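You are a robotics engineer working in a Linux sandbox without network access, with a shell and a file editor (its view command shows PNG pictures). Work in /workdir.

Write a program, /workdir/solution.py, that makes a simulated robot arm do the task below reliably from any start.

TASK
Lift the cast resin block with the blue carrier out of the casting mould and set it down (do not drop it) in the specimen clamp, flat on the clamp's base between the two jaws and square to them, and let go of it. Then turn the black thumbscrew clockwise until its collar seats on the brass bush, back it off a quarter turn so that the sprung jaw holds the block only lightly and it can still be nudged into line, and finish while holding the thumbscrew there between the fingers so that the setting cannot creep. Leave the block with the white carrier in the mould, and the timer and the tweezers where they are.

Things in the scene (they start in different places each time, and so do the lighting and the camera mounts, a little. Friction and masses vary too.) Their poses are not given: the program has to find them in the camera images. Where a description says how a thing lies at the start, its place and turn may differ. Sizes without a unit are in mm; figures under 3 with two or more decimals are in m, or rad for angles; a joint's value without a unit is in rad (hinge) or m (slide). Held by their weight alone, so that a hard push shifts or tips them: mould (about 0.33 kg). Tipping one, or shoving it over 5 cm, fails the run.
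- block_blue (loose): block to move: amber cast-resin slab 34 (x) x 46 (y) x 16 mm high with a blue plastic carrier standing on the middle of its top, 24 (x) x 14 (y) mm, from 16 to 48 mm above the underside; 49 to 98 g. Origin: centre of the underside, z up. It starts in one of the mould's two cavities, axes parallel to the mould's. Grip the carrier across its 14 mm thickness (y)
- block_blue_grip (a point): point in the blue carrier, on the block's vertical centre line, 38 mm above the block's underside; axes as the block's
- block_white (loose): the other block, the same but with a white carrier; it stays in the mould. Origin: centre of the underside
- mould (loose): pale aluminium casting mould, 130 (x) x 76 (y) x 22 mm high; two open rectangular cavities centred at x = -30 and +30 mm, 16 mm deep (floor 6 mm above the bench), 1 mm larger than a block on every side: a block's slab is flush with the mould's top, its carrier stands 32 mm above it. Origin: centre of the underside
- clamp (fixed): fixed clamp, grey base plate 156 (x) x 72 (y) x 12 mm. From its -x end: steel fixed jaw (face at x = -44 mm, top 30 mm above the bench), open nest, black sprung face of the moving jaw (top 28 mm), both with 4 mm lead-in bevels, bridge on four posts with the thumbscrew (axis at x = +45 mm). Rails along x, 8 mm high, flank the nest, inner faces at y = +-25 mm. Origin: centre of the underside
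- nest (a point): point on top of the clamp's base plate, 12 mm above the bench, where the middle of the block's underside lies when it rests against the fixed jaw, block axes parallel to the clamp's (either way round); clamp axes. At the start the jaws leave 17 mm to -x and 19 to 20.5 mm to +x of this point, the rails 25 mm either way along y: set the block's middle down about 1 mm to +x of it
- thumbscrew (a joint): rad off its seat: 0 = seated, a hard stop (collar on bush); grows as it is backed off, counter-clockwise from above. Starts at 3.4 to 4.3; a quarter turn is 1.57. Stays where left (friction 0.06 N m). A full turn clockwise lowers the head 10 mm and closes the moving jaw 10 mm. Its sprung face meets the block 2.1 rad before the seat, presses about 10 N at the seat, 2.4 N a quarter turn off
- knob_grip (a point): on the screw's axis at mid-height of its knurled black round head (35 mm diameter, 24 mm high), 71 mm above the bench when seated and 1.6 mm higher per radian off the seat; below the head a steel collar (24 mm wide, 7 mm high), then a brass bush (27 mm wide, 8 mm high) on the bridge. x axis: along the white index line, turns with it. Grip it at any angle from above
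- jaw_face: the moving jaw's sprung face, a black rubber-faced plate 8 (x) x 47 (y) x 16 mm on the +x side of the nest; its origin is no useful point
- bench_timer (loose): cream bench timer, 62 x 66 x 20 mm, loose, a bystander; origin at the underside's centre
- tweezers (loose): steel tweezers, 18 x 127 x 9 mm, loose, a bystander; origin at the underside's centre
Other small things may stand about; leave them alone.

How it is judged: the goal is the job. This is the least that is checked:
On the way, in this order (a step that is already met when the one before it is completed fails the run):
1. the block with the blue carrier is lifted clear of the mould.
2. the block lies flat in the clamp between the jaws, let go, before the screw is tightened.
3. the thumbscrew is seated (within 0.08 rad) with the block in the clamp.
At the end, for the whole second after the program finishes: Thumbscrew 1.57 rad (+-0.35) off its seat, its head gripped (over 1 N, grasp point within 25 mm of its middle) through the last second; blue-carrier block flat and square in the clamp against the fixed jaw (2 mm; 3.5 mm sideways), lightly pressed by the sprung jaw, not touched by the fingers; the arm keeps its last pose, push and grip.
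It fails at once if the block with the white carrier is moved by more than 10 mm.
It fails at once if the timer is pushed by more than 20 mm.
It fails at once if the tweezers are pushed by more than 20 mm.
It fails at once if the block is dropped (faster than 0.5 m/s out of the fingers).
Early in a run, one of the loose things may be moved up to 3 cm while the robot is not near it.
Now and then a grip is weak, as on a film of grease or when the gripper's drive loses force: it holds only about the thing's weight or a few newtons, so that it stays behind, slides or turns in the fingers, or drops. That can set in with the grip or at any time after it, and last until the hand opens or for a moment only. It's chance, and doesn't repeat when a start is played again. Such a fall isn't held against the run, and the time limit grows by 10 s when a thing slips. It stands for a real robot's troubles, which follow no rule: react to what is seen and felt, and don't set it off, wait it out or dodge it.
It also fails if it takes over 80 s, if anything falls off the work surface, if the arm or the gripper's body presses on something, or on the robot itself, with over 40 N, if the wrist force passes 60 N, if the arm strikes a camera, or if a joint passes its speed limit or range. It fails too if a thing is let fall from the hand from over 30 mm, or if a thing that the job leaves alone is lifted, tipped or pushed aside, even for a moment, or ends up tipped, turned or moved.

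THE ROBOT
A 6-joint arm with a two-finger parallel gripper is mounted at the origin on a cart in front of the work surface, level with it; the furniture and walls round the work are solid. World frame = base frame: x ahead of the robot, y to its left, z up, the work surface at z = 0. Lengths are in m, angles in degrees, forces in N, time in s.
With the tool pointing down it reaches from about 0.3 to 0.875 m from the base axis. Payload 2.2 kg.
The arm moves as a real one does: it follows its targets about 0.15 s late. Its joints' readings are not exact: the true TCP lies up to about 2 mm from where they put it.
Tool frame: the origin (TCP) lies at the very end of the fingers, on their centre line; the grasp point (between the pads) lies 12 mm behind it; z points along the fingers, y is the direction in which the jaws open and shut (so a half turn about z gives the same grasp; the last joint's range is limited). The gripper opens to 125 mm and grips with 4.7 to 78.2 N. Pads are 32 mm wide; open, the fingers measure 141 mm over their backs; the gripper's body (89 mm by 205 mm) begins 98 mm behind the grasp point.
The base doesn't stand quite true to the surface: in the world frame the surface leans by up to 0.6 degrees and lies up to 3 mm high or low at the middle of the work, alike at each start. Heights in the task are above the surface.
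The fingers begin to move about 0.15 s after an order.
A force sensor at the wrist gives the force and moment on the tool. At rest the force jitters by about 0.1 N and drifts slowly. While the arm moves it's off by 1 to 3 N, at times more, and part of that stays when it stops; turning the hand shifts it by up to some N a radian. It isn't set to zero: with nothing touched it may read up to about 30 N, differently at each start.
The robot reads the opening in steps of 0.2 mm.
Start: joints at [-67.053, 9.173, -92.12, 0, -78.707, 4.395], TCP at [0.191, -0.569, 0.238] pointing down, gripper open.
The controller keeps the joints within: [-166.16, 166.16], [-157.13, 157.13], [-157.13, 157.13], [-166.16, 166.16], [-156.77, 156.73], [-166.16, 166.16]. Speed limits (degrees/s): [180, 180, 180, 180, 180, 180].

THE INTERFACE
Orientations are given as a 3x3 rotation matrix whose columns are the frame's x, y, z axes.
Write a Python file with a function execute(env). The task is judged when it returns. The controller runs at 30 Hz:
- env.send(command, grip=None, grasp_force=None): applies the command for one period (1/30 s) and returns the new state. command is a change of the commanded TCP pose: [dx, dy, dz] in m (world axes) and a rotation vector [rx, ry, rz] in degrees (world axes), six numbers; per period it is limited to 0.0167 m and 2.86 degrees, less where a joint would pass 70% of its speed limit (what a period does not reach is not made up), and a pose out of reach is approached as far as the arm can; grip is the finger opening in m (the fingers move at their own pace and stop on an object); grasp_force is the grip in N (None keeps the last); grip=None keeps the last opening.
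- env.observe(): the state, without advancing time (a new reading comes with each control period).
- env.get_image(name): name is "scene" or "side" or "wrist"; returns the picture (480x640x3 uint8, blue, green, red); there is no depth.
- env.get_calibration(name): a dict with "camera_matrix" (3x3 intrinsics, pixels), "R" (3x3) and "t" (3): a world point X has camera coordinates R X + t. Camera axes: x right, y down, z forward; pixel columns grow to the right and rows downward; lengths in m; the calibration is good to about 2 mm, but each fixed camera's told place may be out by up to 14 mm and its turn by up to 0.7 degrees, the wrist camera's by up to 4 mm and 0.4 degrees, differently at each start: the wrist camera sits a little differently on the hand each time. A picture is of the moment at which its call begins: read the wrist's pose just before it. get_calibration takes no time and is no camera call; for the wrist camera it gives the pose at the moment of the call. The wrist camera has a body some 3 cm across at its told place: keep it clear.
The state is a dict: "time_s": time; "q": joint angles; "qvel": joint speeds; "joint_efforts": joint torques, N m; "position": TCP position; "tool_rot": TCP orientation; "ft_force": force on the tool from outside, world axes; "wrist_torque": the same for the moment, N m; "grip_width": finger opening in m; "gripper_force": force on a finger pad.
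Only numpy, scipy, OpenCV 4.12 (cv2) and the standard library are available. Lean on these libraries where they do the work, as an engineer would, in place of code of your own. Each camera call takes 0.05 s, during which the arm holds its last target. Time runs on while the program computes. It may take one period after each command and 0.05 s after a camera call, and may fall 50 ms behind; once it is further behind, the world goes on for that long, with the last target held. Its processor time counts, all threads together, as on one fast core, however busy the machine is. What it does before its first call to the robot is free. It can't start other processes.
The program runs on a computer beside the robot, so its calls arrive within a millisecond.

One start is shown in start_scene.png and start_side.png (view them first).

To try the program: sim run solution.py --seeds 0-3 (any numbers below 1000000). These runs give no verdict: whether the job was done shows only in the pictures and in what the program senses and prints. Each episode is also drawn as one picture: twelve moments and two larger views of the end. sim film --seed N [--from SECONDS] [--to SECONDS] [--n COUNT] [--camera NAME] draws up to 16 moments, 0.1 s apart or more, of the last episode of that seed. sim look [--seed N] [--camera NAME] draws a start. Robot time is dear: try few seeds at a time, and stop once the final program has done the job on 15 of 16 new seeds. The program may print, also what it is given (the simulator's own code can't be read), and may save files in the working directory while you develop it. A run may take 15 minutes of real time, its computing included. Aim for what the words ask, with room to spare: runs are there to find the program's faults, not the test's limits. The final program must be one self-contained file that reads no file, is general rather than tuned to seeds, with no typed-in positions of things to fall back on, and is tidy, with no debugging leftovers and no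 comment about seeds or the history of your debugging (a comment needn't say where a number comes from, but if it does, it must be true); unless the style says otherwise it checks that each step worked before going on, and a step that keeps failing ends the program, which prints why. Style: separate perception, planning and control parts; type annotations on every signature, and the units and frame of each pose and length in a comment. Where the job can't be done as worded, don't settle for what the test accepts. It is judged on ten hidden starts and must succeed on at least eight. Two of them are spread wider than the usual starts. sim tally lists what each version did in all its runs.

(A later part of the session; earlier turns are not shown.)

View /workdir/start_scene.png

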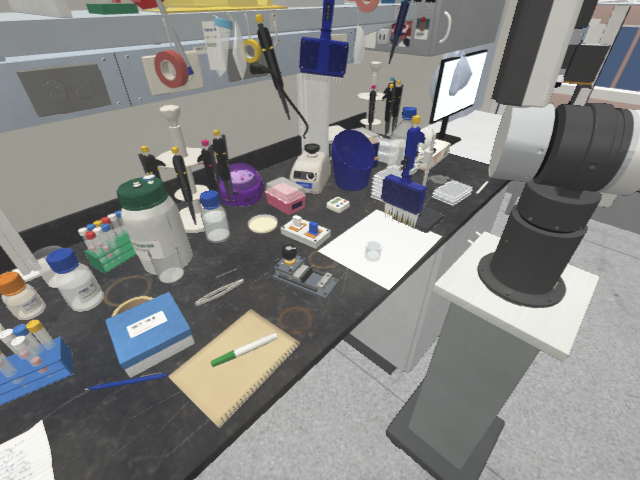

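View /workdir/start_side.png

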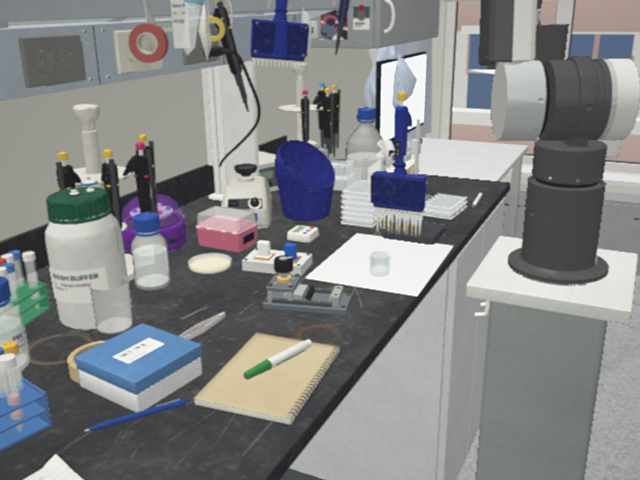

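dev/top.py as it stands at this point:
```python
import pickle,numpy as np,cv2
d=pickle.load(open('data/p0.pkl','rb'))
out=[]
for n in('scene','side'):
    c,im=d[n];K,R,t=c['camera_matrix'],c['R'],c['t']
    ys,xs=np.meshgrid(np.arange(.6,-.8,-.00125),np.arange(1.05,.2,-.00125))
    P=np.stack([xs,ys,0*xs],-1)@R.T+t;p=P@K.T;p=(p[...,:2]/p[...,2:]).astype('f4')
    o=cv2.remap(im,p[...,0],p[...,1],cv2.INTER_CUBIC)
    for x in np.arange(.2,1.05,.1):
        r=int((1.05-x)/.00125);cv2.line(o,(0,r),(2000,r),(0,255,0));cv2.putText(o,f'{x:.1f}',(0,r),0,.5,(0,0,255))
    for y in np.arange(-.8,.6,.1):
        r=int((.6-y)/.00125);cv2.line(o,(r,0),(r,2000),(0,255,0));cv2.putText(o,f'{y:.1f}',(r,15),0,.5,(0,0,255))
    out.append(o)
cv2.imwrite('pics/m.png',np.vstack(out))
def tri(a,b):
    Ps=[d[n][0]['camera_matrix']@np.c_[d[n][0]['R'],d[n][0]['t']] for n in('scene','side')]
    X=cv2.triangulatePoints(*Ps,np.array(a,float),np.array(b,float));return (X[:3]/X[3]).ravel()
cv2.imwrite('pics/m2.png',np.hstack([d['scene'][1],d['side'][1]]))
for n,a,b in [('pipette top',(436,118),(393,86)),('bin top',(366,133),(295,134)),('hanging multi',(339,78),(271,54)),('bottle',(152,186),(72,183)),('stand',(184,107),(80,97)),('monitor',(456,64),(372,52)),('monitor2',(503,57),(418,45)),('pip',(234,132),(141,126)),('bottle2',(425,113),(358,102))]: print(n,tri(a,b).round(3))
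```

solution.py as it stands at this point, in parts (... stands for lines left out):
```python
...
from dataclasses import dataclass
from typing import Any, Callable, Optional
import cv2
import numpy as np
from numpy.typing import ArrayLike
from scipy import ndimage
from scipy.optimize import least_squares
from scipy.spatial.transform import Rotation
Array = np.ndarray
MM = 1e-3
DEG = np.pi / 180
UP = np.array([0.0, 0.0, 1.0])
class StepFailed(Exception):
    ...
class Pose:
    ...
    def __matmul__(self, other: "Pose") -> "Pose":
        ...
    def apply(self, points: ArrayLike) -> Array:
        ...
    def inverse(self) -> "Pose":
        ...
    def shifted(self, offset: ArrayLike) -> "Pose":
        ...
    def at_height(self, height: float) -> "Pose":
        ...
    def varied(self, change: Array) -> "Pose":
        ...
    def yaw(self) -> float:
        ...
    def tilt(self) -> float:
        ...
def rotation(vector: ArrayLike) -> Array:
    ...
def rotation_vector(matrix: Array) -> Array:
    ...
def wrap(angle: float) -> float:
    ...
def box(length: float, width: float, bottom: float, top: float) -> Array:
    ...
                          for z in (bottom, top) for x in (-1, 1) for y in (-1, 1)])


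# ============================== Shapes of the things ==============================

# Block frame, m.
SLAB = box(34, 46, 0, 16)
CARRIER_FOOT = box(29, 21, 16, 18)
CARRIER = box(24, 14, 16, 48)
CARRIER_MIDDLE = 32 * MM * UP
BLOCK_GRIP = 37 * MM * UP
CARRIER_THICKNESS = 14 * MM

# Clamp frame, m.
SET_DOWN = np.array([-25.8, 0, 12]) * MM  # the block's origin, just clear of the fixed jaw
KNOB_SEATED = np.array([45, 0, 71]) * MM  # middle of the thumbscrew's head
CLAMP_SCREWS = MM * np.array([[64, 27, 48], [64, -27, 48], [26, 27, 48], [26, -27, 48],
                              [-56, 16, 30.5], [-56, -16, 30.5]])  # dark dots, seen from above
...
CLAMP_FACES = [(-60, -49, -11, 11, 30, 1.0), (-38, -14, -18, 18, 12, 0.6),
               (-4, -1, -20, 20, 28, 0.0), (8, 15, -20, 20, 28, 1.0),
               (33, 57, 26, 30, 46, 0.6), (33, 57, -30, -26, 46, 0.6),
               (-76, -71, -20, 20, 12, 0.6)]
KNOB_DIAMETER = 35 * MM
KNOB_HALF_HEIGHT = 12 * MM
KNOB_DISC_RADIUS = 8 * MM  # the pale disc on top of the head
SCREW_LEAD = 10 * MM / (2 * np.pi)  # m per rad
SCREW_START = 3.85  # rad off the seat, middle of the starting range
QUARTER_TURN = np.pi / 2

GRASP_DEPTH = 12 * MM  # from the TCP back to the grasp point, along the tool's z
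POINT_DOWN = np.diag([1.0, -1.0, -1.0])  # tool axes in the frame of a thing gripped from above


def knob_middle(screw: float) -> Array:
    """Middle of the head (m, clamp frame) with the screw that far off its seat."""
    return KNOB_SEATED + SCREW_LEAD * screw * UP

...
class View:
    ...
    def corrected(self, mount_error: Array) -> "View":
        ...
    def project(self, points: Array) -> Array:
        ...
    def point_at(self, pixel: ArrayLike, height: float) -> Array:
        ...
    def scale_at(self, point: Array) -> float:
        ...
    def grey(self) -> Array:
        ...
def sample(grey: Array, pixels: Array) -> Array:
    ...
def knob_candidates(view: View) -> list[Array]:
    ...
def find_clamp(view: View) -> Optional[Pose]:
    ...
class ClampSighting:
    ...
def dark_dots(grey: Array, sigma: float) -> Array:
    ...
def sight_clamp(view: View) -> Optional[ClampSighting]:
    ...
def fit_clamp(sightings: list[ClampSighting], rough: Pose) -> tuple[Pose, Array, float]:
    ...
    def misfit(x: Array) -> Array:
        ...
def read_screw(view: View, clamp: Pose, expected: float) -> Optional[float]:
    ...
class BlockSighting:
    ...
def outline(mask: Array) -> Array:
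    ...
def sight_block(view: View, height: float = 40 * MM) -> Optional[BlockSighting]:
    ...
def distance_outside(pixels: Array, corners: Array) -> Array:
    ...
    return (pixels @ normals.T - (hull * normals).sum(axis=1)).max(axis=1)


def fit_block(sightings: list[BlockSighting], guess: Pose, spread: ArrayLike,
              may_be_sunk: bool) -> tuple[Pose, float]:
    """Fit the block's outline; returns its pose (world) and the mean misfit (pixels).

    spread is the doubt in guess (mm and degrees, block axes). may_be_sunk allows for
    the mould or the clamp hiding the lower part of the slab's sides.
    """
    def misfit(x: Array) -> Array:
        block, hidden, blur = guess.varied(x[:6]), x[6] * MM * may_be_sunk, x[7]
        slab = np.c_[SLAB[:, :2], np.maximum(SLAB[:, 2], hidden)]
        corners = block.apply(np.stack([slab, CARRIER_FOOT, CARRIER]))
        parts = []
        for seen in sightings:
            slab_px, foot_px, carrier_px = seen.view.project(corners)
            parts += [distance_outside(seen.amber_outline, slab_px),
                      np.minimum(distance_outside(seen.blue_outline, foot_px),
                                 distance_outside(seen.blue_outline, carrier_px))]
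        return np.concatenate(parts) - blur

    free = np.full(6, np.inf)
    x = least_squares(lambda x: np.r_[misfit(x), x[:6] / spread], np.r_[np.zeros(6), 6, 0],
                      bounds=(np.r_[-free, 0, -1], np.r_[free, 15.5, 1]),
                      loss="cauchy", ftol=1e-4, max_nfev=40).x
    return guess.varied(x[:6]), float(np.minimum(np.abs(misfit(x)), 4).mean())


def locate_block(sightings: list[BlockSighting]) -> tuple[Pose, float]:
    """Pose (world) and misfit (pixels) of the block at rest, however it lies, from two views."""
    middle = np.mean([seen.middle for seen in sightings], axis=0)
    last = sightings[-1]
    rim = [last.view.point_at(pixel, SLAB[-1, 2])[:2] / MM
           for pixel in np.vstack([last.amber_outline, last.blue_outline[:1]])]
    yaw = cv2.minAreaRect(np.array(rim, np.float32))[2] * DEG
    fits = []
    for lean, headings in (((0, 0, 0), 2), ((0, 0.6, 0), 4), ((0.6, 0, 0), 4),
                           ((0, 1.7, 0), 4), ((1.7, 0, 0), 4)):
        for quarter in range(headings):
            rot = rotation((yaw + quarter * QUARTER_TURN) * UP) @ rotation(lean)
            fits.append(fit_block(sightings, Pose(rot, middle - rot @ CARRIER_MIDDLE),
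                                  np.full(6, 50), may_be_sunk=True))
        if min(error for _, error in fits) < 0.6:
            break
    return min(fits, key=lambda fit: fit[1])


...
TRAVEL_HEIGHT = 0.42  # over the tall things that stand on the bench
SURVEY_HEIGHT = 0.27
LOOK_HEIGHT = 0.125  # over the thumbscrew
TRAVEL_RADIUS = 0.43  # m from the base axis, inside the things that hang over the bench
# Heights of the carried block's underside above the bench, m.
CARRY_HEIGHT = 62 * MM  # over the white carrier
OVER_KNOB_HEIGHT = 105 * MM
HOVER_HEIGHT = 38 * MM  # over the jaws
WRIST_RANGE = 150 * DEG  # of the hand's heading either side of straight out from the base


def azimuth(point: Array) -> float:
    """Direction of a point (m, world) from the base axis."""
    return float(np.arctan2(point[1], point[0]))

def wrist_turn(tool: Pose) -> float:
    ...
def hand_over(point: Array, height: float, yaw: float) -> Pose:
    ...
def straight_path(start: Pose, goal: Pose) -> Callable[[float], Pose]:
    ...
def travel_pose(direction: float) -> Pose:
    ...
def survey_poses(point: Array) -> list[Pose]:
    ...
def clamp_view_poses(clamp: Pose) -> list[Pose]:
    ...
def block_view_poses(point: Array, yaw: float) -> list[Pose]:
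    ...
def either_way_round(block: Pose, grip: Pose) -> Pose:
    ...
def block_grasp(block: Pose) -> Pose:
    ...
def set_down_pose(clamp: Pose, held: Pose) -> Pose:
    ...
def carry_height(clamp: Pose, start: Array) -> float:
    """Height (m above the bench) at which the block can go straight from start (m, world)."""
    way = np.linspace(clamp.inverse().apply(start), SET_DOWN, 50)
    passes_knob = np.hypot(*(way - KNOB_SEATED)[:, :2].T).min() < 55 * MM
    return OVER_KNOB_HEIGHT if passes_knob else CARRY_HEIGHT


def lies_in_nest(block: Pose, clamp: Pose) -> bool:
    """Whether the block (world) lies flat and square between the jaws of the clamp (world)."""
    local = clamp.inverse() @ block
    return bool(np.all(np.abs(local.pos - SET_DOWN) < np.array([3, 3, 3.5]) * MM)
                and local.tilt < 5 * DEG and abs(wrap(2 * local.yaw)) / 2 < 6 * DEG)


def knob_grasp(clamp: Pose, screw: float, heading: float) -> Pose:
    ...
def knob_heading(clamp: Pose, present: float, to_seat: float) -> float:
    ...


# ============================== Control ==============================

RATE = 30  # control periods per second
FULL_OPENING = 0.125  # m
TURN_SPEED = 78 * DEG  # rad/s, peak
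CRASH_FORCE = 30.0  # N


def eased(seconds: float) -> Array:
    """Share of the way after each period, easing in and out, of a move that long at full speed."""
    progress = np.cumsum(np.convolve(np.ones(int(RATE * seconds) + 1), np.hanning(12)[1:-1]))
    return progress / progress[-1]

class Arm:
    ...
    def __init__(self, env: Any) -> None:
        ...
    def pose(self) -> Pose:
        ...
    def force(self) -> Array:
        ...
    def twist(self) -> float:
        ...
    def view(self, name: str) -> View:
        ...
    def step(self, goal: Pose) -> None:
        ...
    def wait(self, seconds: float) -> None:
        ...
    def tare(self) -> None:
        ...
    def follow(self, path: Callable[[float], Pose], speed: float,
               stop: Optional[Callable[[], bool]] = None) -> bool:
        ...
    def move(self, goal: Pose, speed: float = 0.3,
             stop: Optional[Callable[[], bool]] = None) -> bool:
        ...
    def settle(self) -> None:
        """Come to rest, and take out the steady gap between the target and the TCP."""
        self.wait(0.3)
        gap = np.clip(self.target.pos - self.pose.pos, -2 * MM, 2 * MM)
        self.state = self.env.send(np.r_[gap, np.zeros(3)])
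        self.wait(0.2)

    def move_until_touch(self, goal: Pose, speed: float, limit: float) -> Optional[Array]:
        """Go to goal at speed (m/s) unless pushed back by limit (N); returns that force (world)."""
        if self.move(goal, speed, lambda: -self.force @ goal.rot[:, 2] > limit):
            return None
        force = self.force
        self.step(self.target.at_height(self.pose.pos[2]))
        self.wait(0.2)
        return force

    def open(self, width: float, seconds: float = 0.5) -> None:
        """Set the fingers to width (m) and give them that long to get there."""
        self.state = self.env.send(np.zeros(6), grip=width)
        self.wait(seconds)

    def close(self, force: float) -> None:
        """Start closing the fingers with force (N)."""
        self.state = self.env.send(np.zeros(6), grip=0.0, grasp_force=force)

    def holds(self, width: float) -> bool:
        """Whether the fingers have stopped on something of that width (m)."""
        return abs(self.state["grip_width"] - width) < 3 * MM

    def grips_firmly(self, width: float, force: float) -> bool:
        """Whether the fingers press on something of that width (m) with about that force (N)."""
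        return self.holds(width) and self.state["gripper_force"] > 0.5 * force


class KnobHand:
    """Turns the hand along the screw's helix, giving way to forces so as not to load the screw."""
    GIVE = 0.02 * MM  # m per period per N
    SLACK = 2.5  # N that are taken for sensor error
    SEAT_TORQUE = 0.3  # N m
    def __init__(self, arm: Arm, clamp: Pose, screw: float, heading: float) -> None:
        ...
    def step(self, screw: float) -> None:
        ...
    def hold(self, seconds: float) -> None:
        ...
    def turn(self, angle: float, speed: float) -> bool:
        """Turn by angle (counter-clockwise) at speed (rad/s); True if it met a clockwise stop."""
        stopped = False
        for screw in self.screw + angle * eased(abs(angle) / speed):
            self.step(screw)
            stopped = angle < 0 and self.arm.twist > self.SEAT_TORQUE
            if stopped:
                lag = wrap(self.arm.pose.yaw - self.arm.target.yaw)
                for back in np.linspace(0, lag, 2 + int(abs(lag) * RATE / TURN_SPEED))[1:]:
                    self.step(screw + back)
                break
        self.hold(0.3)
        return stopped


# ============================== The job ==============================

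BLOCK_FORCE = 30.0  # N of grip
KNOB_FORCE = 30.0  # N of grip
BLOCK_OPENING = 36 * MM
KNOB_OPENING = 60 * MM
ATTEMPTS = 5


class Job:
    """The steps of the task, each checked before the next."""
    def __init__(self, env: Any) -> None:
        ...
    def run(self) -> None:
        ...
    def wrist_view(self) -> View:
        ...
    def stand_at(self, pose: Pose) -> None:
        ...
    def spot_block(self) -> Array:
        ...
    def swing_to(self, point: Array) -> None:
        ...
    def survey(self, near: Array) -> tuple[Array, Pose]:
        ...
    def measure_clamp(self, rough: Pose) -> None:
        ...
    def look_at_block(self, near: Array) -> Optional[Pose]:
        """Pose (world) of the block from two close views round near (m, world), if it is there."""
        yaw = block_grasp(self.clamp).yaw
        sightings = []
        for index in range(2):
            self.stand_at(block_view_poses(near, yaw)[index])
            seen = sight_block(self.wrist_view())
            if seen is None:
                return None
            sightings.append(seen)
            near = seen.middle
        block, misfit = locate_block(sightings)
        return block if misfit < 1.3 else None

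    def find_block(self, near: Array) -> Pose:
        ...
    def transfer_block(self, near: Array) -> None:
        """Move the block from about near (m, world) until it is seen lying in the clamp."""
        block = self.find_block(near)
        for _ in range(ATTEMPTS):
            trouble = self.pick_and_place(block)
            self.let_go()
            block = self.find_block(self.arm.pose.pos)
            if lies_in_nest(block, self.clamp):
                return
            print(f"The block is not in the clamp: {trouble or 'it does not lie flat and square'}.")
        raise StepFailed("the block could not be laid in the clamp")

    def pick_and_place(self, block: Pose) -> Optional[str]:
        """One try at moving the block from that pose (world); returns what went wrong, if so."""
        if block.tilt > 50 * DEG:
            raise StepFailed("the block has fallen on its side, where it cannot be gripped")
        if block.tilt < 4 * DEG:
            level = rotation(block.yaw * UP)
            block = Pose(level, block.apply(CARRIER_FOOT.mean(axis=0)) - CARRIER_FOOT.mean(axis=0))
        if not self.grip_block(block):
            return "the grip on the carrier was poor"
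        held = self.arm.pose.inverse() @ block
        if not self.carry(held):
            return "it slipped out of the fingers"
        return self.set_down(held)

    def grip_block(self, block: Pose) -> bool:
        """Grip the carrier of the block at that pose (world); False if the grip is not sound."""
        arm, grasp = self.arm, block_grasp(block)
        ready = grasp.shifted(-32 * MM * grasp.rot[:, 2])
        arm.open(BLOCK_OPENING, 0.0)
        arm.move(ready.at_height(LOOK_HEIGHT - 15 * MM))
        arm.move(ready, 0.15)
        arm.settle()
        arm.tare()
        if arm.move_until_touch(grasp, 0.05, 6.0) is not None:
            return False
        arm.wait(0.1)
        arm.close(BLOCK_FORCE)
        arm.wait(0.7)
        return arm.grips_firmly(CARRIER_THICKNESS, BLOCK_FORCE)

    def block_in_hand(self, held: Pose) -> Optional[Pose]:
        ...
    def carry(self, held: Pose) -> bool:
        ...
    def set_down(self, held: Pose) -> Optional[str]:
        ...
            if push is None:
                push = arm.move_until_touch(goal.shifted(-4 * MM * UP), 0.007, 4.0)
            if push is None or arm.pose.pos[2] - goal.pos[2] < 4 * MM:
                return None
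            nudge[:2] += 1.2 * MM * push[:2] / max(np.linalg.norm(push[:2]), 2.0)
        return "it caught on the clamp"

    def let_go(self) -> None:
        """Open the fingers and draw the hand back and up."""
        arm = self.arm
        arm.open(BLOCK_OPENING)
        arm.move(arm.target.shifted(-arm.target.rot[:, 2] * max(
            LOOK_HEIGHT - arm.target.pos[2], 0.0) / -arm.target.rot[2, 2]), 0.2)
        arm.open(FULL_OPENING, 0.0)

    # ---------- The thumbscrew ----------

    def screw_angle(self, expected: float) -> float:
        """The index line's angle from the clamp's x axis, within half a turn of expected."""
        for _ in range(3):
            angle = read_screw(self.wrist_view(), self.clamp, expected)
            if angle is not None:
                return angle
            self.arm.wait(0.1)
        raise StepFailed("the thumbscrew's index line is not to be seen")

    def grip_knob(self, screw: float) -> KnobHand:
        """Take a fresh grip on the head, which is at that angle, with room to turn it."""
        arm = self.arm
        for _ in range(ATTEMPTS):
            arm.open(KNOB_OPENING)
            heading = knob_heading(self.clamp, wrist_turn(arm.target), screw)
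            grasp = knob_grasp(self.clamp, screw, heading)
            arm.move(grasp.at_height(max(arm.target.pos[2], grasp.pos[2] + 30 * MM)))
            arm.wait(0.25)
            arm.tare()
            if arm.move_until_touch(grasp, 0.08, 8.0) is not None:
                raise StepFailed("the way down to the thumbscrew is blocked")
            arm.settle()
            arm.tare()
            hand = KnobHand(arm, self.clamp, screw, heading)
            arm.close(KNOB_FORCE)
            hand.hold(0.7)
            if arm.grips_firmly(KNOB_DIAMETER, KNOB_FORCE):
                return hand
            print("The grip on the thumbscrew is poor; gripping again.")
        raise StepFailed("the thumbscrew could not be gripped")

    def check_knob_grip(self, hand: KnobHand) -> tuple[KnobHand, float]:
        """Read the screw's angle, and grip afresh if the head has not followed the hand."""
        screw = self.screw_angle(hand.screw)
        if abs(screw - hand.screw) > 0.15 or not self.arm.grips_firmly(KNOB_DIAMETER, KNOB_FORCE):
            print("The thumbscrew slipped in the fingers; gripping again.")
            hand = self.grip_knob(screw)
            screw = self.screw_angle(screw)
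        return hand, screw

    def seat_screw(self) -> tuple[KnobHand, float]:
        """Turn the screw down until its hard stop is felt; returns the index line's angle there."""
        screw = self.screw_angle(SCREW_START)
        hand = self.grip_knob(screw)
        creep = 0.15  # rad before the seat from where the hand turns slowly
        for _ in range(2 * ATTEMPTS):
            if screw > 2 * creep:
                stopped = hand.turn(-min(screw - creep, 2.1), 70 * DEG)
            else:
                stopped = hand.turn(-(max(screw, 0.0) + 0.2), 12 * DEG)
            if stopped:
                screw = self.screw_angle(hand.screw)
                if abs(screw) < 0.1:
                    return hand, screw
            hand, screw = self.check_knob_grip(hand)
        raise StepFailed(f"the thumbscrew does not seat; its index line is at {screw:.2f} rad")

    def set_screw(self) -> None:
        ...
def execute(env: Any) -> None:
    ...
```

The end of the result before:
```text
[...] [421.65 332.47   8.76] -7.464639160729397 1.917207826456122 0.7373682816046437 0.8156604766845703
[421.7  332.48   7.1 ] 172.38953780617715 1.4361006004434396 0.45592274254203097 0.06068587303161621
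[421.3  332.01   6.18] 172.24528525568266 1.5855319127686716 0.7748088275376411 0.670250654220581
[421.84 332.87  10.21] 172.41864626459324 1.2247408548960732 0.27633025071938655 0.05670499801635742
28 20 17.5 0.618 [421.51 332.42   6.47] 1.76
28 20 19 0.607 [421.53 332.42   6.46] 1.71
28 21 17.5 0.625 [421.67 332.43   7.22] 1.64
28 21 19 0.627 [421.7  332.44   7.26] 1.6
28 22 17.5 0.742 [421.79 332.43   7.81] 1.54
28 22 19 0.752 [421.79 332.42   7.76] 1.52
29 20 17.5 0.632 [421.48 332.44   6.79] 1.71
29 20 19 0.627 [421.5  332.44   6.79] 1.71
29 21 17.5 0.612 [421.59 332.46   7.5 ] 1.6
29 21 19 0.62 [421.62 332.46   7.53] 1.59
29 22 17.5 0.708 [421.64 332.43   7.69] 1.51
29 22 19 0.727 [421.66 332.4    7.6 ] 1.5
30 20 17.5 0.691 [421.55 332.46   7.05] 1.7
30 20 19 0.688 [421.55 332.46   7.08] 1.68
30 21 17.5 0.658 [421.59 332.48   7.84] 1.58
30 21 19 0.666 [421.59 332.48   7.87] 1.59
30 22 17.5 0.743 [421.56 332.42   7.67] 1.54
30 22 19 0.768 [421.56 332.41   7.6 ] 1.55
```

```bash
cd /workdir; sed -i 's/box(29, 21, 16, 18)/box(28, 20, 16, 19)/' solution.py
cat > dev/tail.py <<'E'

import pickle,os,functools
np.set_printoptions(precision=1,suppress=True,linewidth=170)
_exec=execute
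class Rec:
    def __init__(s,e): s.e=e;s.log=[];s.shots=[];s.ev=[];s.t=0
    def observe(s): return s.e.observe()
    def get_calibration(s,n): return s.e.get_calibration(n)
    def get_image(s,n):
        c=s.e.get_calibration(n);st=s.e.observe();im=s.e.get_image(n);s.shots.append((st,c,im));return im
    def send(s,c,**k):
        st=s.e.send(c,**k);s.log.append((st,c,k));s.t=st['time_s'];return st
def fmt(r):
    if isinstance(r,Pose): return f'[{r.pos*1e3} yaw {r.yaw/DEG:.1f} tilt {r.tilt/DEG:.1f}]'
    if isinstance(r,tuple): return ' '.join(fmt(x) for x in r)
    if isinstance(r,KnobHand): return f'hand {r.screw:.2f} shift {r.shift*1e3}'
    if isinstance(r,float): return f'{r:.3f}'
    return str(r)
def execute(env):
    rec=Rec(env);G=globals()
    def tr(f,n):
        def g(*a,**k):
            r=f(*a,**k);x=''
            if n=='lies_in_nest': x=fmt(a[1].inverse()@a[0])
            if n=='move_until_touch': x=f'z {a[0].pose.pos[2]*1e3:.1f} goal {a[1].pos[2]*1e3:.1f} F {a[0].force}'
            if n=='turn': x=f'{fmt(a[0])} F {a[0].force} tw {a[0].twist:.2f}'
            if n=='fit_block':
                if k.get('may_be_sunk'): return r
                print(f'{rec.t:5.1f} inhand',fmt(a[1].inverse()@r[0]),fmt(r[1]));return r
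            print(f'{rec.t:5.1f}',n,fmt(r),x);return r
        return g
    for n in('fit_clamp','locate_block','lies_in_nest','fit_block'): G.setdefault('_o'+n,G[n]);G[n]=tr(G['_o'+n],n)
    for c,ns in((Job,('grip_block','screw_angle')),(Arm,('move_until_touch',)),(KnobHand,('turn',))):
        for n in ns: G.setdefault('_o'+n,getattr(c,n));setattr(c,n,tr(G['_o'+n],n))
    try: _exec(G.get('inject',lambda e:e)(rec))
    finally:
        name='data/r%05d.pkl'%(int(abs(rec.shots[0][1]['t'][0])*1e8)%100000)
        pickle.dump((rec.shots,rec.log),open(name,'wb'));print(name,'q6',min(l[0]['q'][5] for l in rec.log).round(),max(l[0]['q'][5] for l in rec.log).round(),'grip',rec.log[-1][0]['gripper_force'])
E
cat > dev/go.sh <<'E'
cd /workdir; cat solution.py dev/tail.py $2 > dev/traced.py; sim run dev/traced.py --seeds $1
E
bash dev/go.sh 1
```

```text
seed 1: stopped at 47.76 s: the program stopped with an error, or used up its computing time (47.76 s, 0.07 s of it while the program computed)
  peaks (forces smoothed over 0.04 s; joint_speed as a share of its limit): {'wrist_N': 5.42, 'joint_speed': 0.45}
  printed:
    Traceback (most recent call last):
      File "/workdir/dev/traced.py", line 963, in execute
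        try: _exec(G.get('inject',lambda e:e)(rec))
             ~~~~~^^^^^^^^^^^^^^^^^^^^^^^^^^^^^^^^^
      File "/workdir/dev/traced.py", line 926, in execute
        Job(env).run()
        ~~~~~~~~~~~~^^
      File "/workdir/dev/traced.py", line 674, in run
        self.set_screw()
        ~~~~~~~~~~~~~~^^
      File "/workdir/dev/traced.py", line 911, in set_screw
        hand, seat = self.seat_screw()
                     ~~~~~~~~~~~~~~~^^
      File "/workdir/dev/traced.py", line 899, in seat_screw
        stopped = hand.turn(-min(screw - creep, 2.1), 70 * DEG)
      File "/workdir/dev/traced.py", line 954, in g
        if n=='turn': x=f'{fmt(a[0])} F {a[0].force} tw {a[0].twist:.2f}'
                                         ^^^^^^^^^^
    AttributeError: 'KnobHand' object has no attribute 'force'
     10.0 fit_clamp [[471.3 459.5  -0.4] yaw 13.0 tilt 0.1] [ 3.5 -0.6 -0.5  0.1  0.1  0. ] 0.109 
     12.5 locate_block [[422.  332.9   5.6] yaw 172.5 tilt 0.6] 0.449 
     15.5 move_until_touch None z 31.4 goal 30.6 F [-0.1 -0.2 -0.2]
     16.3 grip_block False 
     19.8 locate_block [[421.9 332.4   5.6] yaw 172.5 tilt 0.8] 0.435 
     19.8 lies_in_nest False [[ -76.6 -112.7    5.9] yaw 159.6 tilt 0.6]
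    The block is not in the clamp: the grip on the carrier was poor.
     22.7 move_until_touch None z 31.3 goal 30.6 F [ 0.  -0.5 -0.1]
     23.5 grip_block False 
     27.0 locate_block [[421.8 332.    5.6] yaw 172.6 tilt 0.8] 0.437 
     27.0 lies_in_nest False [[ -76.8 -113.1    5.8] yaw 159.6 tilt 0.7]
    The block is not in the clamp: the grip on the carrier was poor.
     29.9 move_until_touch None z 31.3 goal 30.6 F [ 0.3  0.2 -0. ]
     30.7 grip_block True 
     33.9 inhand [[ 0.9 -0.1  2.9] yaw -0.0 tilt 1.9] 1.617
     35.5 move_until_touch None z 39.6 goal 39.4 F [ 0.1 -0.5 -0. ]
     36.6 move_until_touch [-0.6 -0.4  4. ] z 35.9 goal 32.4 F [-0.8 -0.6  5.4]
     40.0 locate_block [[446.6 453.8  12.9] yaw 13.5 tilt 1.2] 0.452 
     40.0 lies_in_nest True [[-25.3   0.   13.3] yaw 0.5 tilt 1.2]
     40.0 screw_angle 3.910 
     44.1 move_until_touch None z 66.5 goal 64.9 F [ 0.2 -0.2 -0.1]
    data/r03186.pkl q6 -95.0 67.0 grip 29.99128818511963
seed 1 drawn, picture: /workdir/pics/film_3_1.png
1 run
```

```bash
cd /workdir; wc -l solution.py; sed -i 's/F {a\[0\].force} tw {a\[0\].twist/F {a[0].arm.force} tw {a[0].arm.twist/' dev/tail.py
cat > dev/grips.py <<'E'
import pickle,sys,numpy as np,cv2
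sh,log=pickle.load(open(sys.argv[1],'rb'))
for i,(s,c,k) in enumerate(log):
    if k.get('grip')==0: print(round(s['time_s'],1),' '.join(f"{l[0]['grip_width']*1e3:.1f}/{l[0]['gripper_force']:.0f}" for l in log[i:i+44:2]))
im=[cv2.putText(s[2].copy(),'%.1f'%s[0]['time_s'],(10,460),0,1,(0,255,0)) for s in sh[int(sys.argv[2]):int(sys.argv[3])]]
while len(im)%3: im.append(im[0]*0)
cv2.imwrite('pics/m.png',np.vstack([np.hstack(im[i:i+3]) for i in range(0,len(im),3)]))
E
python3 dev/grips.py data/r03186.pkl 9 15
```

View /workdir/pics/m.png

```text
928 solution.py
15.6 36.1/0 36.1/0 34.9/0 22.9/0 13.8/30 13.8/30 13.8/30 14.0/13 14.0/3 14.0/3 14.0/3 14.0/3 14.0/3 15.0/0 27.0/0 33.7/0 35.5/0 35.9/0 36.1/0 36.1/0 36.1/0 36.1/0
22.8 36.1/0 36.1/0 34.9/0 22.9/0 13.8/30 13.8/30 13.8/30 14.0/13 14.0/2 14.0/2 14.0/2 14.0/2 14.0/2 15.0/0 27.0/0 33.7/0 35.5/0 35.9/0 36.1/0 36.1/0 36.1/0 36.1/0
30.0 36.1/0 36.1/0 34.9/0 22.9/0 13.8/30 13.8/30 13.8/30 13.8/30 13.8/30 13.8/30 13.8/30 13.8/30 13.8/30 13.8/30 13.8/30 13.8/30 13.8/30 13.8/30 13.8/30 13.8/30 13.8/30 13.8/30
44.7 60.1/0 60.1/0 58.9/0 46.9/0 34.7/29 34.7/30 34.7/30 34.7/30 34.7/30 34.7/30 34.7/30 34.7/30 34.7/30 34.7/30 34.7/30 34.7/30 34.7/30 34.7/30 34.7/30 34.7/30 34.7/30 34.7/30
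```

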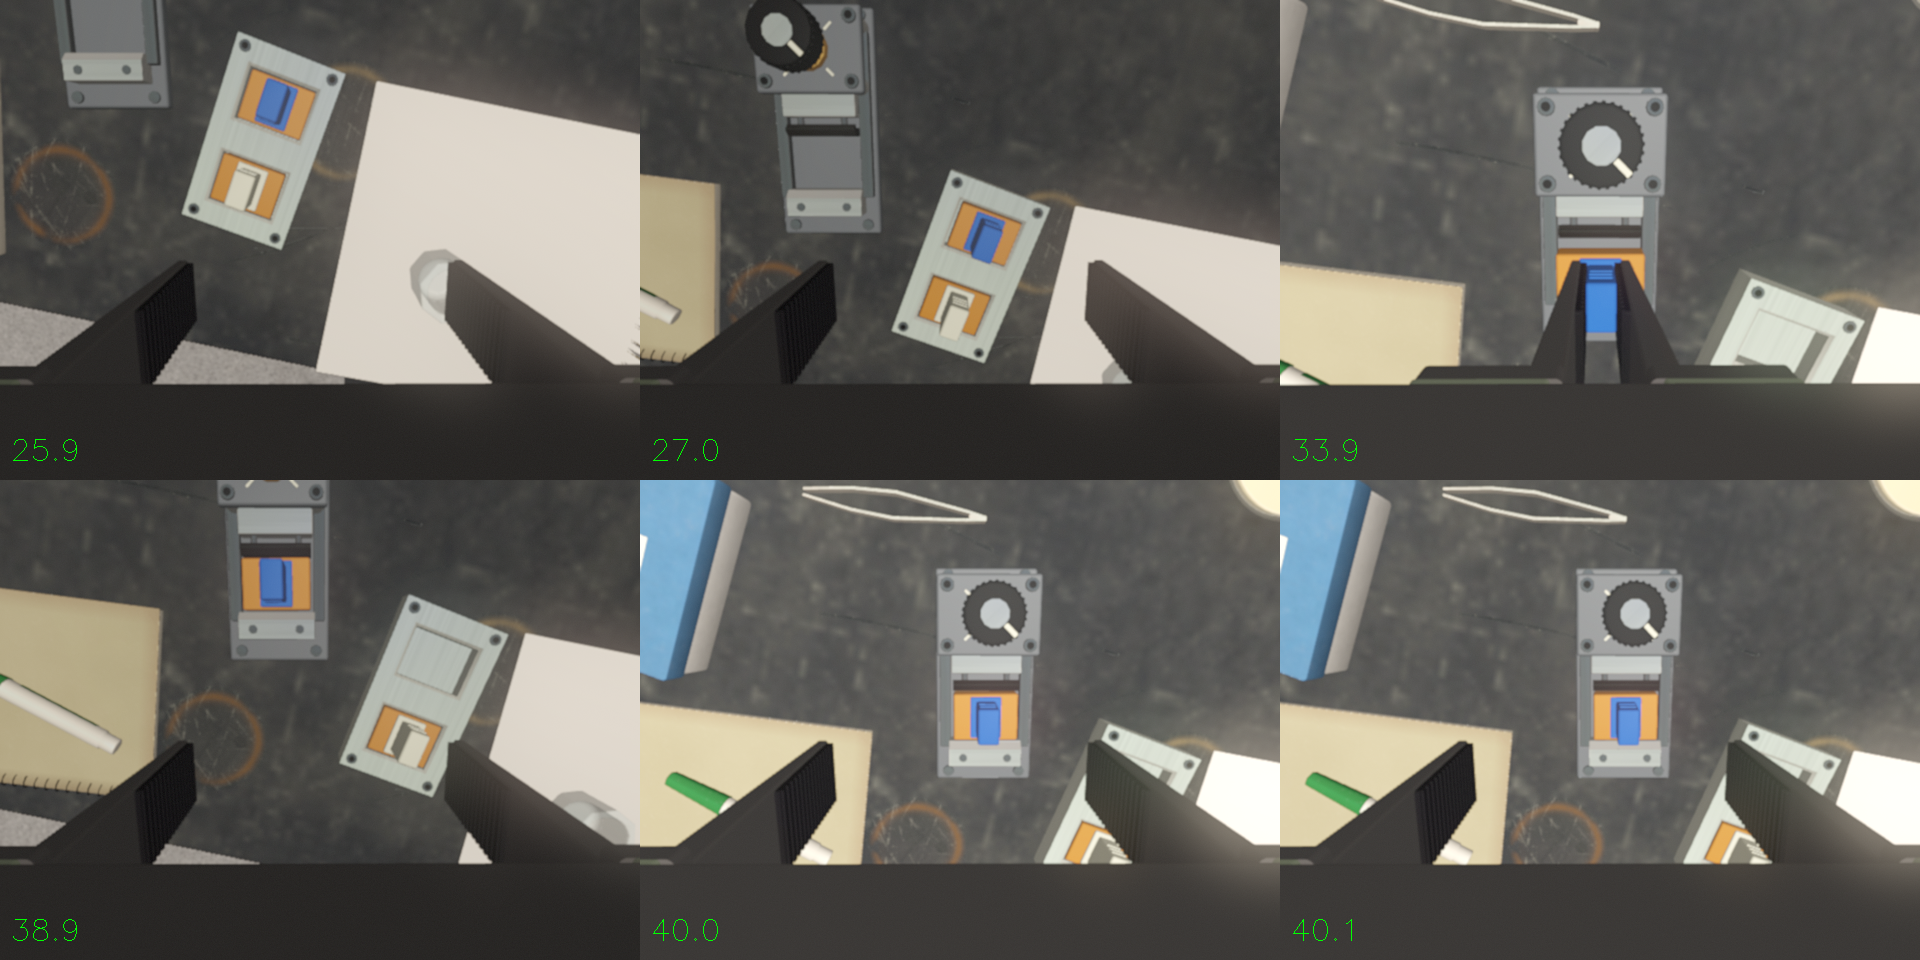

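```bash
cd /workdir; python3 - <<'E'
s=open('solution.py').read()
def rep(a,b):
    global s
    assert s.count(a)==1,a
    s=s.replace(a,b)
rep('''def locate_block(''','''def fit_held_block(seen: BlockSighting, tool: Pose, held: Pose) -> Pose:
    """Pose (tool frame) of the block in the hand (world); held, unless it has clearly slipped."""
    def clear_of_fingers(pixels: Array) -> Array:
        gaps = [distance_outside(pixels, seen.view.project(tool.apply(FINGER * [1, side, 1])))
                for side in (-1, 1)]
        return pixels[np.minimum(*gaps) > 3]

    visible = BlockSighting(seen.view, seen.middle, clear_of_fingers(seen.blue_outline),
                            clear_of_fingers(seen.amber_outline))
    block, _ = fit_block([visible], tool @ held, [3, 1, 5, 0.1, 2, 0.1], may_be_sunk=False)
    slip = (tool @ held).inverse() @ block
    moved = abs(slip.pos[0]) > 1.5 * MM or abs(slip.pos[2]) > 3 * MM or slip.tilt > 3 * DEG
    return held @ slip if moved else held


def locate_block(''')
rep('''POINT_DOWN = np''','''# Corners (m, tool frame) of the finger on the +y side while it holds the carrier.
FINGER = MM * np.array([[x, y, z] for half, back, z in ((14.5, 15, 0), (16, 18, -110))
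                        for x in (-half, half) for y in (7, back)])
POINT_DOWN = np''')
rep('''    def close(self, force: float) -> None:
        """Start closing the fingers with force (N)."""
        self.state = self.env.send(np.zeros(6), grip=0.0, grasp_force=force)
''','''    def close_on(self, width: float) -> bool:
        """Close the fingers; True as soon as they grip something of that width (m) firmly."""
        self.state = self.env.send(np.zeros(6), grip=0.0, grasp_force=GRIP_FORCE)
        for _ in range(RATE):
            self.step(self.target)
            if self.grips_firmly(width):
                return True
        return False
''')
rep('''    def grips_firmly(self, width: float, force: float) -> bool:
        """Whether the fingers press on something of that width (m) with about that force (N)."""
        return self.holds(width) and self.state["gripper_force"] > 0.5 * force''','''    def grips_firmly(self, width: float) -> bool:
        """Whether the fingers hold something of that width (m) with most of the ordered force."""
        return self.holds(width) and self.state["gripper_force"] > 0.6 * GRIP_FORCE''')
rep('''CRASH_FORCE = 30.0  # N
''','''GRIP_FORCE = 30.0  # N
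CRASH_FORCE = 30.0  # N
''')
rep('''BLOCK_FORCE = 30.0  # N of grip
KNOB_FORCE = 30.0  # N of grip
''','')
a=s.index("        if not self.grip_block(block):");b=s.index("    def let_go(")
s=s[:a]+'''        if not self.reach_for(block):
            return "the way down to the carrier was blocked"
        held = self.arm.pose.inverse() @ block
        height = self.clamp.pos[2] + max(carry_height(self.clamp, block.pos), block.pos[2] + 25 * MM)
        if not self.lift(height - block.pos[2]):
            return "it did not come up with the fingers"
        held = self.block_in_hand(held)
        if held is None or not self.carry(held, height):
            return "it slipped out of the fingers"
        return self.set_down(held)

    def reach_for(self, block: Pose) -> bool:
        """Put the open fingers round the carrier of the block (world); False if they touch."""
        arm, grasp = self.arm, block_grasp(block)
        ready = grasp.shifted(-32 * MM * grasp.rot[:, 2])
        arm.open(BLOCK_OPENING, 0.0)
        arm.move(ready.at_height(LOOK_HEIGHT - 15 * MM))
        arm.move(ready, 0.15)
        arm.settle()
        arm.tare()
        if arm.move_until_touch(grasp, 0.05, 6.0) is not None:
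            return False
        arm.wait(0.15)
        return True

    def lift(self, rise: float) -> bool:
        """Grip and lift by rise (m); when the grip is felt to fade, put it back and grip anew."""
        arm, grasp = self.arm, self.arm.target
        for _ in range(ATTEMPTS):
            if arm.close_on(CARRIER_THICKNESS) and arm.move(
                    grasp.shifted(rise * UP), 0.08, lambda: not arm.grips_firmly(CARRIER_THICKNESS)):
                arm.wait(0.15)
                return True
            if not arm.holds(CARRIER_THICKNESS):
                return False
            print("The grip on the carrier is weak; putting it back to grip again.")
            if not arm.move(grasp, 0.06,
                            lambda: arm.force[2] > 6.0 or not arm.holds(CARRIER_THICKNESS)):
                arm.halt()
                return False
            arm.wait(0.1)
            arm.open(BLOCK_OPENING)
        return False

    def block_in_hand(self, held: Pose) -> Optional[Pose]:
        """Pose (tool frame) of the block, last known to be held; None if it is not in the hand."""
        if not self.arm.holds(CARRIER_THICKNESS):
            return None
        tool = self.arm.pose
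        seen = sight_block(self.wrist_view(), (tool @ held).apply(CARRIER_MIDDLE)[2])
        return held if seen is None else fit_held_block(seen, tool, held)

    def carry(self, held: Pose, height: float) -> bool:
        """Take the held block (tool frame) over the nest at that world height; False if lost."""
        arm = self.arm
        sag = height - (arm.target @ held).pos[2]
        goal = set_down_pose(self.clamp, held)
        stations = [arm.target.shifted(sag * UP)] if sag > 3 * MM else []
        stations.append(goal.shifted((height - (goal @ held).pos[2]) * UP))
        return all(arm.move(station, 0.2, lambda: not arm.holds(CARRIER_THICKNESS))
                   for station in stations)

    def set_down(self, held: Pose) -> Optional[str]:
        """Lower the held block (tool frame) onto the clamp's base; returns what went wrong, if so."""
        arm = self.arm
        nudge = np.zeros(3)  # m, world
        for _ in range(3):
            arm.settle()
            arm.tare()
            held = self.block_in_hand(held)
            if held is None:
                return "it slipped out of the fingers"
            goal = set_down_pose(self.clamp, held).shifted(nudge)
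            for above, speed in ((HOVER, 0.08), (3 * MM, 0.025), (-4 * MM, 0.007)):
                push = arm.move_until_touch(goal.shifted(above * UP), speed, 4.0, CARRIER_THICKNESS)
                if push is not None:
                    break
            if not arm.holds(CARRIER_THICKNESS):
                return "it slipped out of the fingers"
            if push is None or arm.pose.pos[2] - goal.pos[2] < 4 * MM:
                return None
            nudge[:2] += 1.2 * MM * push[:2] / max(np.linalg.norm(push[:2]), 2.0)
            arm.move(goal.shifted(HOVER * UP), 0.08)
        arm.move_until_touch(goal, 0.025, 4.0, CARRIER_THICKNESS)
        return "it caught on the clamp"

'''+s[b:]
rep('''HOVER_HEIGHT = 38 * MM  # over the jaws
''','''HOVER = 26 * MM  # m above the nest, where the block is clear of the jaws
''')
a=s.index("    def move_until_touch(");b=s.index("    def open(")
s=s[:a]+'''    def halt(self) -> None:
        """End a descent at the height that the hand has reached."""
        self.step(self.target.at_height(self.pose.pos[2]))
        self.wait(0.2)

    def move_until_touch(self, goal: Pose, speed: float, limit: float,
                         carrying: Optional[float] = None) -> Optional[Array]:
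        """Go down to goal at speed (m/s); if cut short, returns the force (N, world axes) then.

        Stops when pushed back by limit (N), or on losing a thing of the width carrying (m).
        """
        def stop() -> bool:
            lost = carrying is not None and not self.holds(carrying)
            return lost or -self.force @ goal.rot[:, 2] > limit

        if self.move(goal, speed, stop):
            return None
        force = self.force
        self.halt()
        return force

'''+s[b:]
rep('''            arm.close(KNOB_FORCE)
            hand.hold(0.7)
            if arm.grips_firmly(KNOB_DIAMETER, KNOB_FORCE):
                return hand
''','''            if arm.close_on(KNOB_DIAMETER):
                return KnobHand(arm, self.clamp, screw, heading)
''')
rep('''            hand = KnobHand(arm, self.clamp, screw, heading)
''','')
rep("grips_firmly(KNOB_DIAMETER, KNOB_FORCE)","grips_firmly(KNOB_DIAMETER)")
rep('''            if stopped:
                lag =''','''            if stopped or not self.arm.grips_firmly(KNOB_DIAMETER):
                lag =''')
rep('''        """Turn by angle (counter-clockwise) at speed (rad/s); True if it met a clockwise stop."""''','''        """Turn by angle (counter-clockwise) at speed (rad/s), as long as the grip stays firm.

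        True if it met a stop going clockwise.
        """''')
rep('''            arm.move(grasp.at_height(max(arm.target.pos[2], grasp.pos[2] + 30 * MM)))
            arm.wait(0.25)
            arm.tare()
            if arm.move_until_touch(grasp, 0.08, 8.0) is not None:''','''            if arm.target.pos[2] > grasp.pos[2] + KNOB_HALF_HEIGHT:
                self.stand_at(grasp.at_height(arm.target.pos[2]))
            if arm.move_until_touch(grasp, 0.08, 8.0) is not None:''')
open('solution.py','w').write(s)
E
sed -i "s/'grip_block'/'lift'/" dev/tail.py; bash dev/go.sh 1-2
```

```text
seed 1: ran (43.34 s, 0.06 s of it while the program computed)
  peaks (forces smoothed over 0.04 s; joint_speed as a share of its limit): {'wrist_N': 7.17, 'joint_speed': 0.45}
  printed:
     10.0 fit_clamp [[471.3 459.5  -0.4] yaw 13.0 tilt 0.1] [ 3.5 -0.6 -0.5  0.1  0.1  0. ] 0.109 
     12.5 locate_block [[422.  332.9   5.6] yaw 172.5 tilt 0.6] 0.449 
     15.4 move_until_touch None z 31.4 goal 30.6 F [ 0.2 -0.4  0.2]
     17.0 lift True 
     17.0 inhand [[  5.2   0.4 -10. ] yaw 0.0 tilt 1.0] 0.345
     19.0 inhand [[-1.1 -0.   4.7] yaw 0.0 tilt 0.4] 0.236
     19.7 move_until_touch None z 69.9 goal 67.8 F [-0.4 -0.4 -0.5]
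     21.1 move_until_touch [-1.7 -0.7  4.8] z 48.1 goal 44.8 F [-2.6 -0.8  6.4]
     22.3 inhand [[ 0.  -0.   0.1] yaw -0.0 tilt 0.8] 0.164
     22.7 move_until_touch None z 69.1 goal 67.8 F [-0.  -0.   0.5]
     23.9 move_until_touch None z 45.7 goal 44.8 F [-0.5  0.  -0.1]
     25.2 move_until_touch None z 38.3 goal 37.8 F [-1.6 -0.3  0.7]
     28.7 locate_block [[446.1 454.2  12.1] yaw 12.4 tilt 0.5] 0.418 
     28.7 lies_in_nest True [[-25.7   0.5  12.5] yaw -0.6 tilt 0.5]
     28.7 screw_angle 3.910 
     32.7 move_until_touch None z 67.2 goal 64.9 F [-0.4 -0.2 -0.4]
     36.0 turn False hand 1.81 shift [0.  0.1 0.3] F [-2.   2.9  3.4] tw -0.04
     36.0 screw_angle 1.833 
     38.0 turn False hand 0.13 shift [-0.   0.6  0.4] F [0.5 1.5 0.6] tw 0.01
     38.0 screw_angle 0.157 
     39.5 turn True hand -0.04 shift [-0.   0.6  0.4] F [ 2.1  0.6 -2.6] tw 0.34
     39.5 screw_angle 0.000 
     41.7 turn False hand 1.53 shift [-0.   0.6  0.1] F [-1.   0.2 -3.6] tw -0.15
     42.0 screw_angle 1.553 
    Done: holding the thumbscrew 1.55 rad off its seat.
    data/r03186.pkl q6 -95.0 131.0 grip 29.993663728237152
seed 2: ran (43.73 s, 0.05 s of it while the program computed)
  peaks (forces smoothed over 0.04 s; joint_speed as a share of its limit): {'wrist_N': 8.16, 'joint_speed': 0.45}
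  printed:
      9.9 fit_clamp [[491.9 429.8  -1.1] yaw -11.9 tilt 0.4] [ 0.5 -1.2 -1.4  0.1 -0.1 -0. ] 0.118 
     12.3 locate_block [[457.3 306.    5.6] yaw 169.5 tilt 0.3] 0.333 
     15.1 move_until_touch None z 31.3 goal 30.6 F [-0.3 -0.1 -0.2]
     16.6 lift True 
     16.6 inhand [[  6.    0.3 -10. ] yaw -0.0 tilt 1.7] 0.738
     18.6 inhand [[-1.5 -0.2  4.1] yaw -0.0 tilt 0.5] 0.254
     19.4 move_until_touch None z 69.5 goal 67.6 F [-0.3 -0.5 -0.5]
     20.7 move_until_touch [-1.6 -0.8  6.2] z 48.2 goal 44.6 F [-2.  -1.   7.4]
     21.9 inhand [[ 0.1 -0.  -0.1] yaw -0.0 tilt 0.7] 0.207
     22.3 move_until_touch None z 69.0 goal 67.6 F [0.1 0.2 0.1]
     23.5 move_until_touch None z 45.5 goal 44.6 F [-1.   0.4  0.2]
     24.8 move_until_touch None z 38.1 goal 37.6 F [-1.6  0.5  0.9]
     28.3 locate_block [[467.4 434.2  11.3] yaw 167.8 tilt 1.1] 0.430 
     28.3 lies_in_nest True [[-24.8  -0.8  12.5] yaw 179.6 tilt 0.7]
     28.3 screw_angle 4.241 
     32.9 move_until_touch None z 67.3 goal 65.0 F [-0.5 -0.1 -0.9]
     36.1 turn False hand 2.14 shift [-0.   0.5  0.3] F [-2.4  3.2  4.6] tw 0.01
     36.1 screw_angle 2.129 
     38.4 turn False hand 0.16 shift [-0.2  1.2  0.8] F [ 0.4  1.8 -0.4] tw 0.10
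     38.4 screw_angle 0.140 
     39.9 turn True hand -0.00 shift [-0.   1.2 -0.5] F [ 3.1  0.4 -5.8] tw 0.32
     39.9 screw_angle -0.017 
     42.1 turn False hand 1.57 shift [ 0.1  1.1 -0.5] F [-2.1 -1.5  1.7] tw -0.10
     42.4 screw_angle 1.571 
    Done: holding the thumbscrew 1.59 rad off its seat.
    data/r93077.pkl q6 -114.0 130.0 grip 29.999519884586334
seed 1 drawn, picture: /workdir/pics/film_5_1.png
seed 2 drawn, picture: /workdir/pics/film_5_2.png
2 run
```

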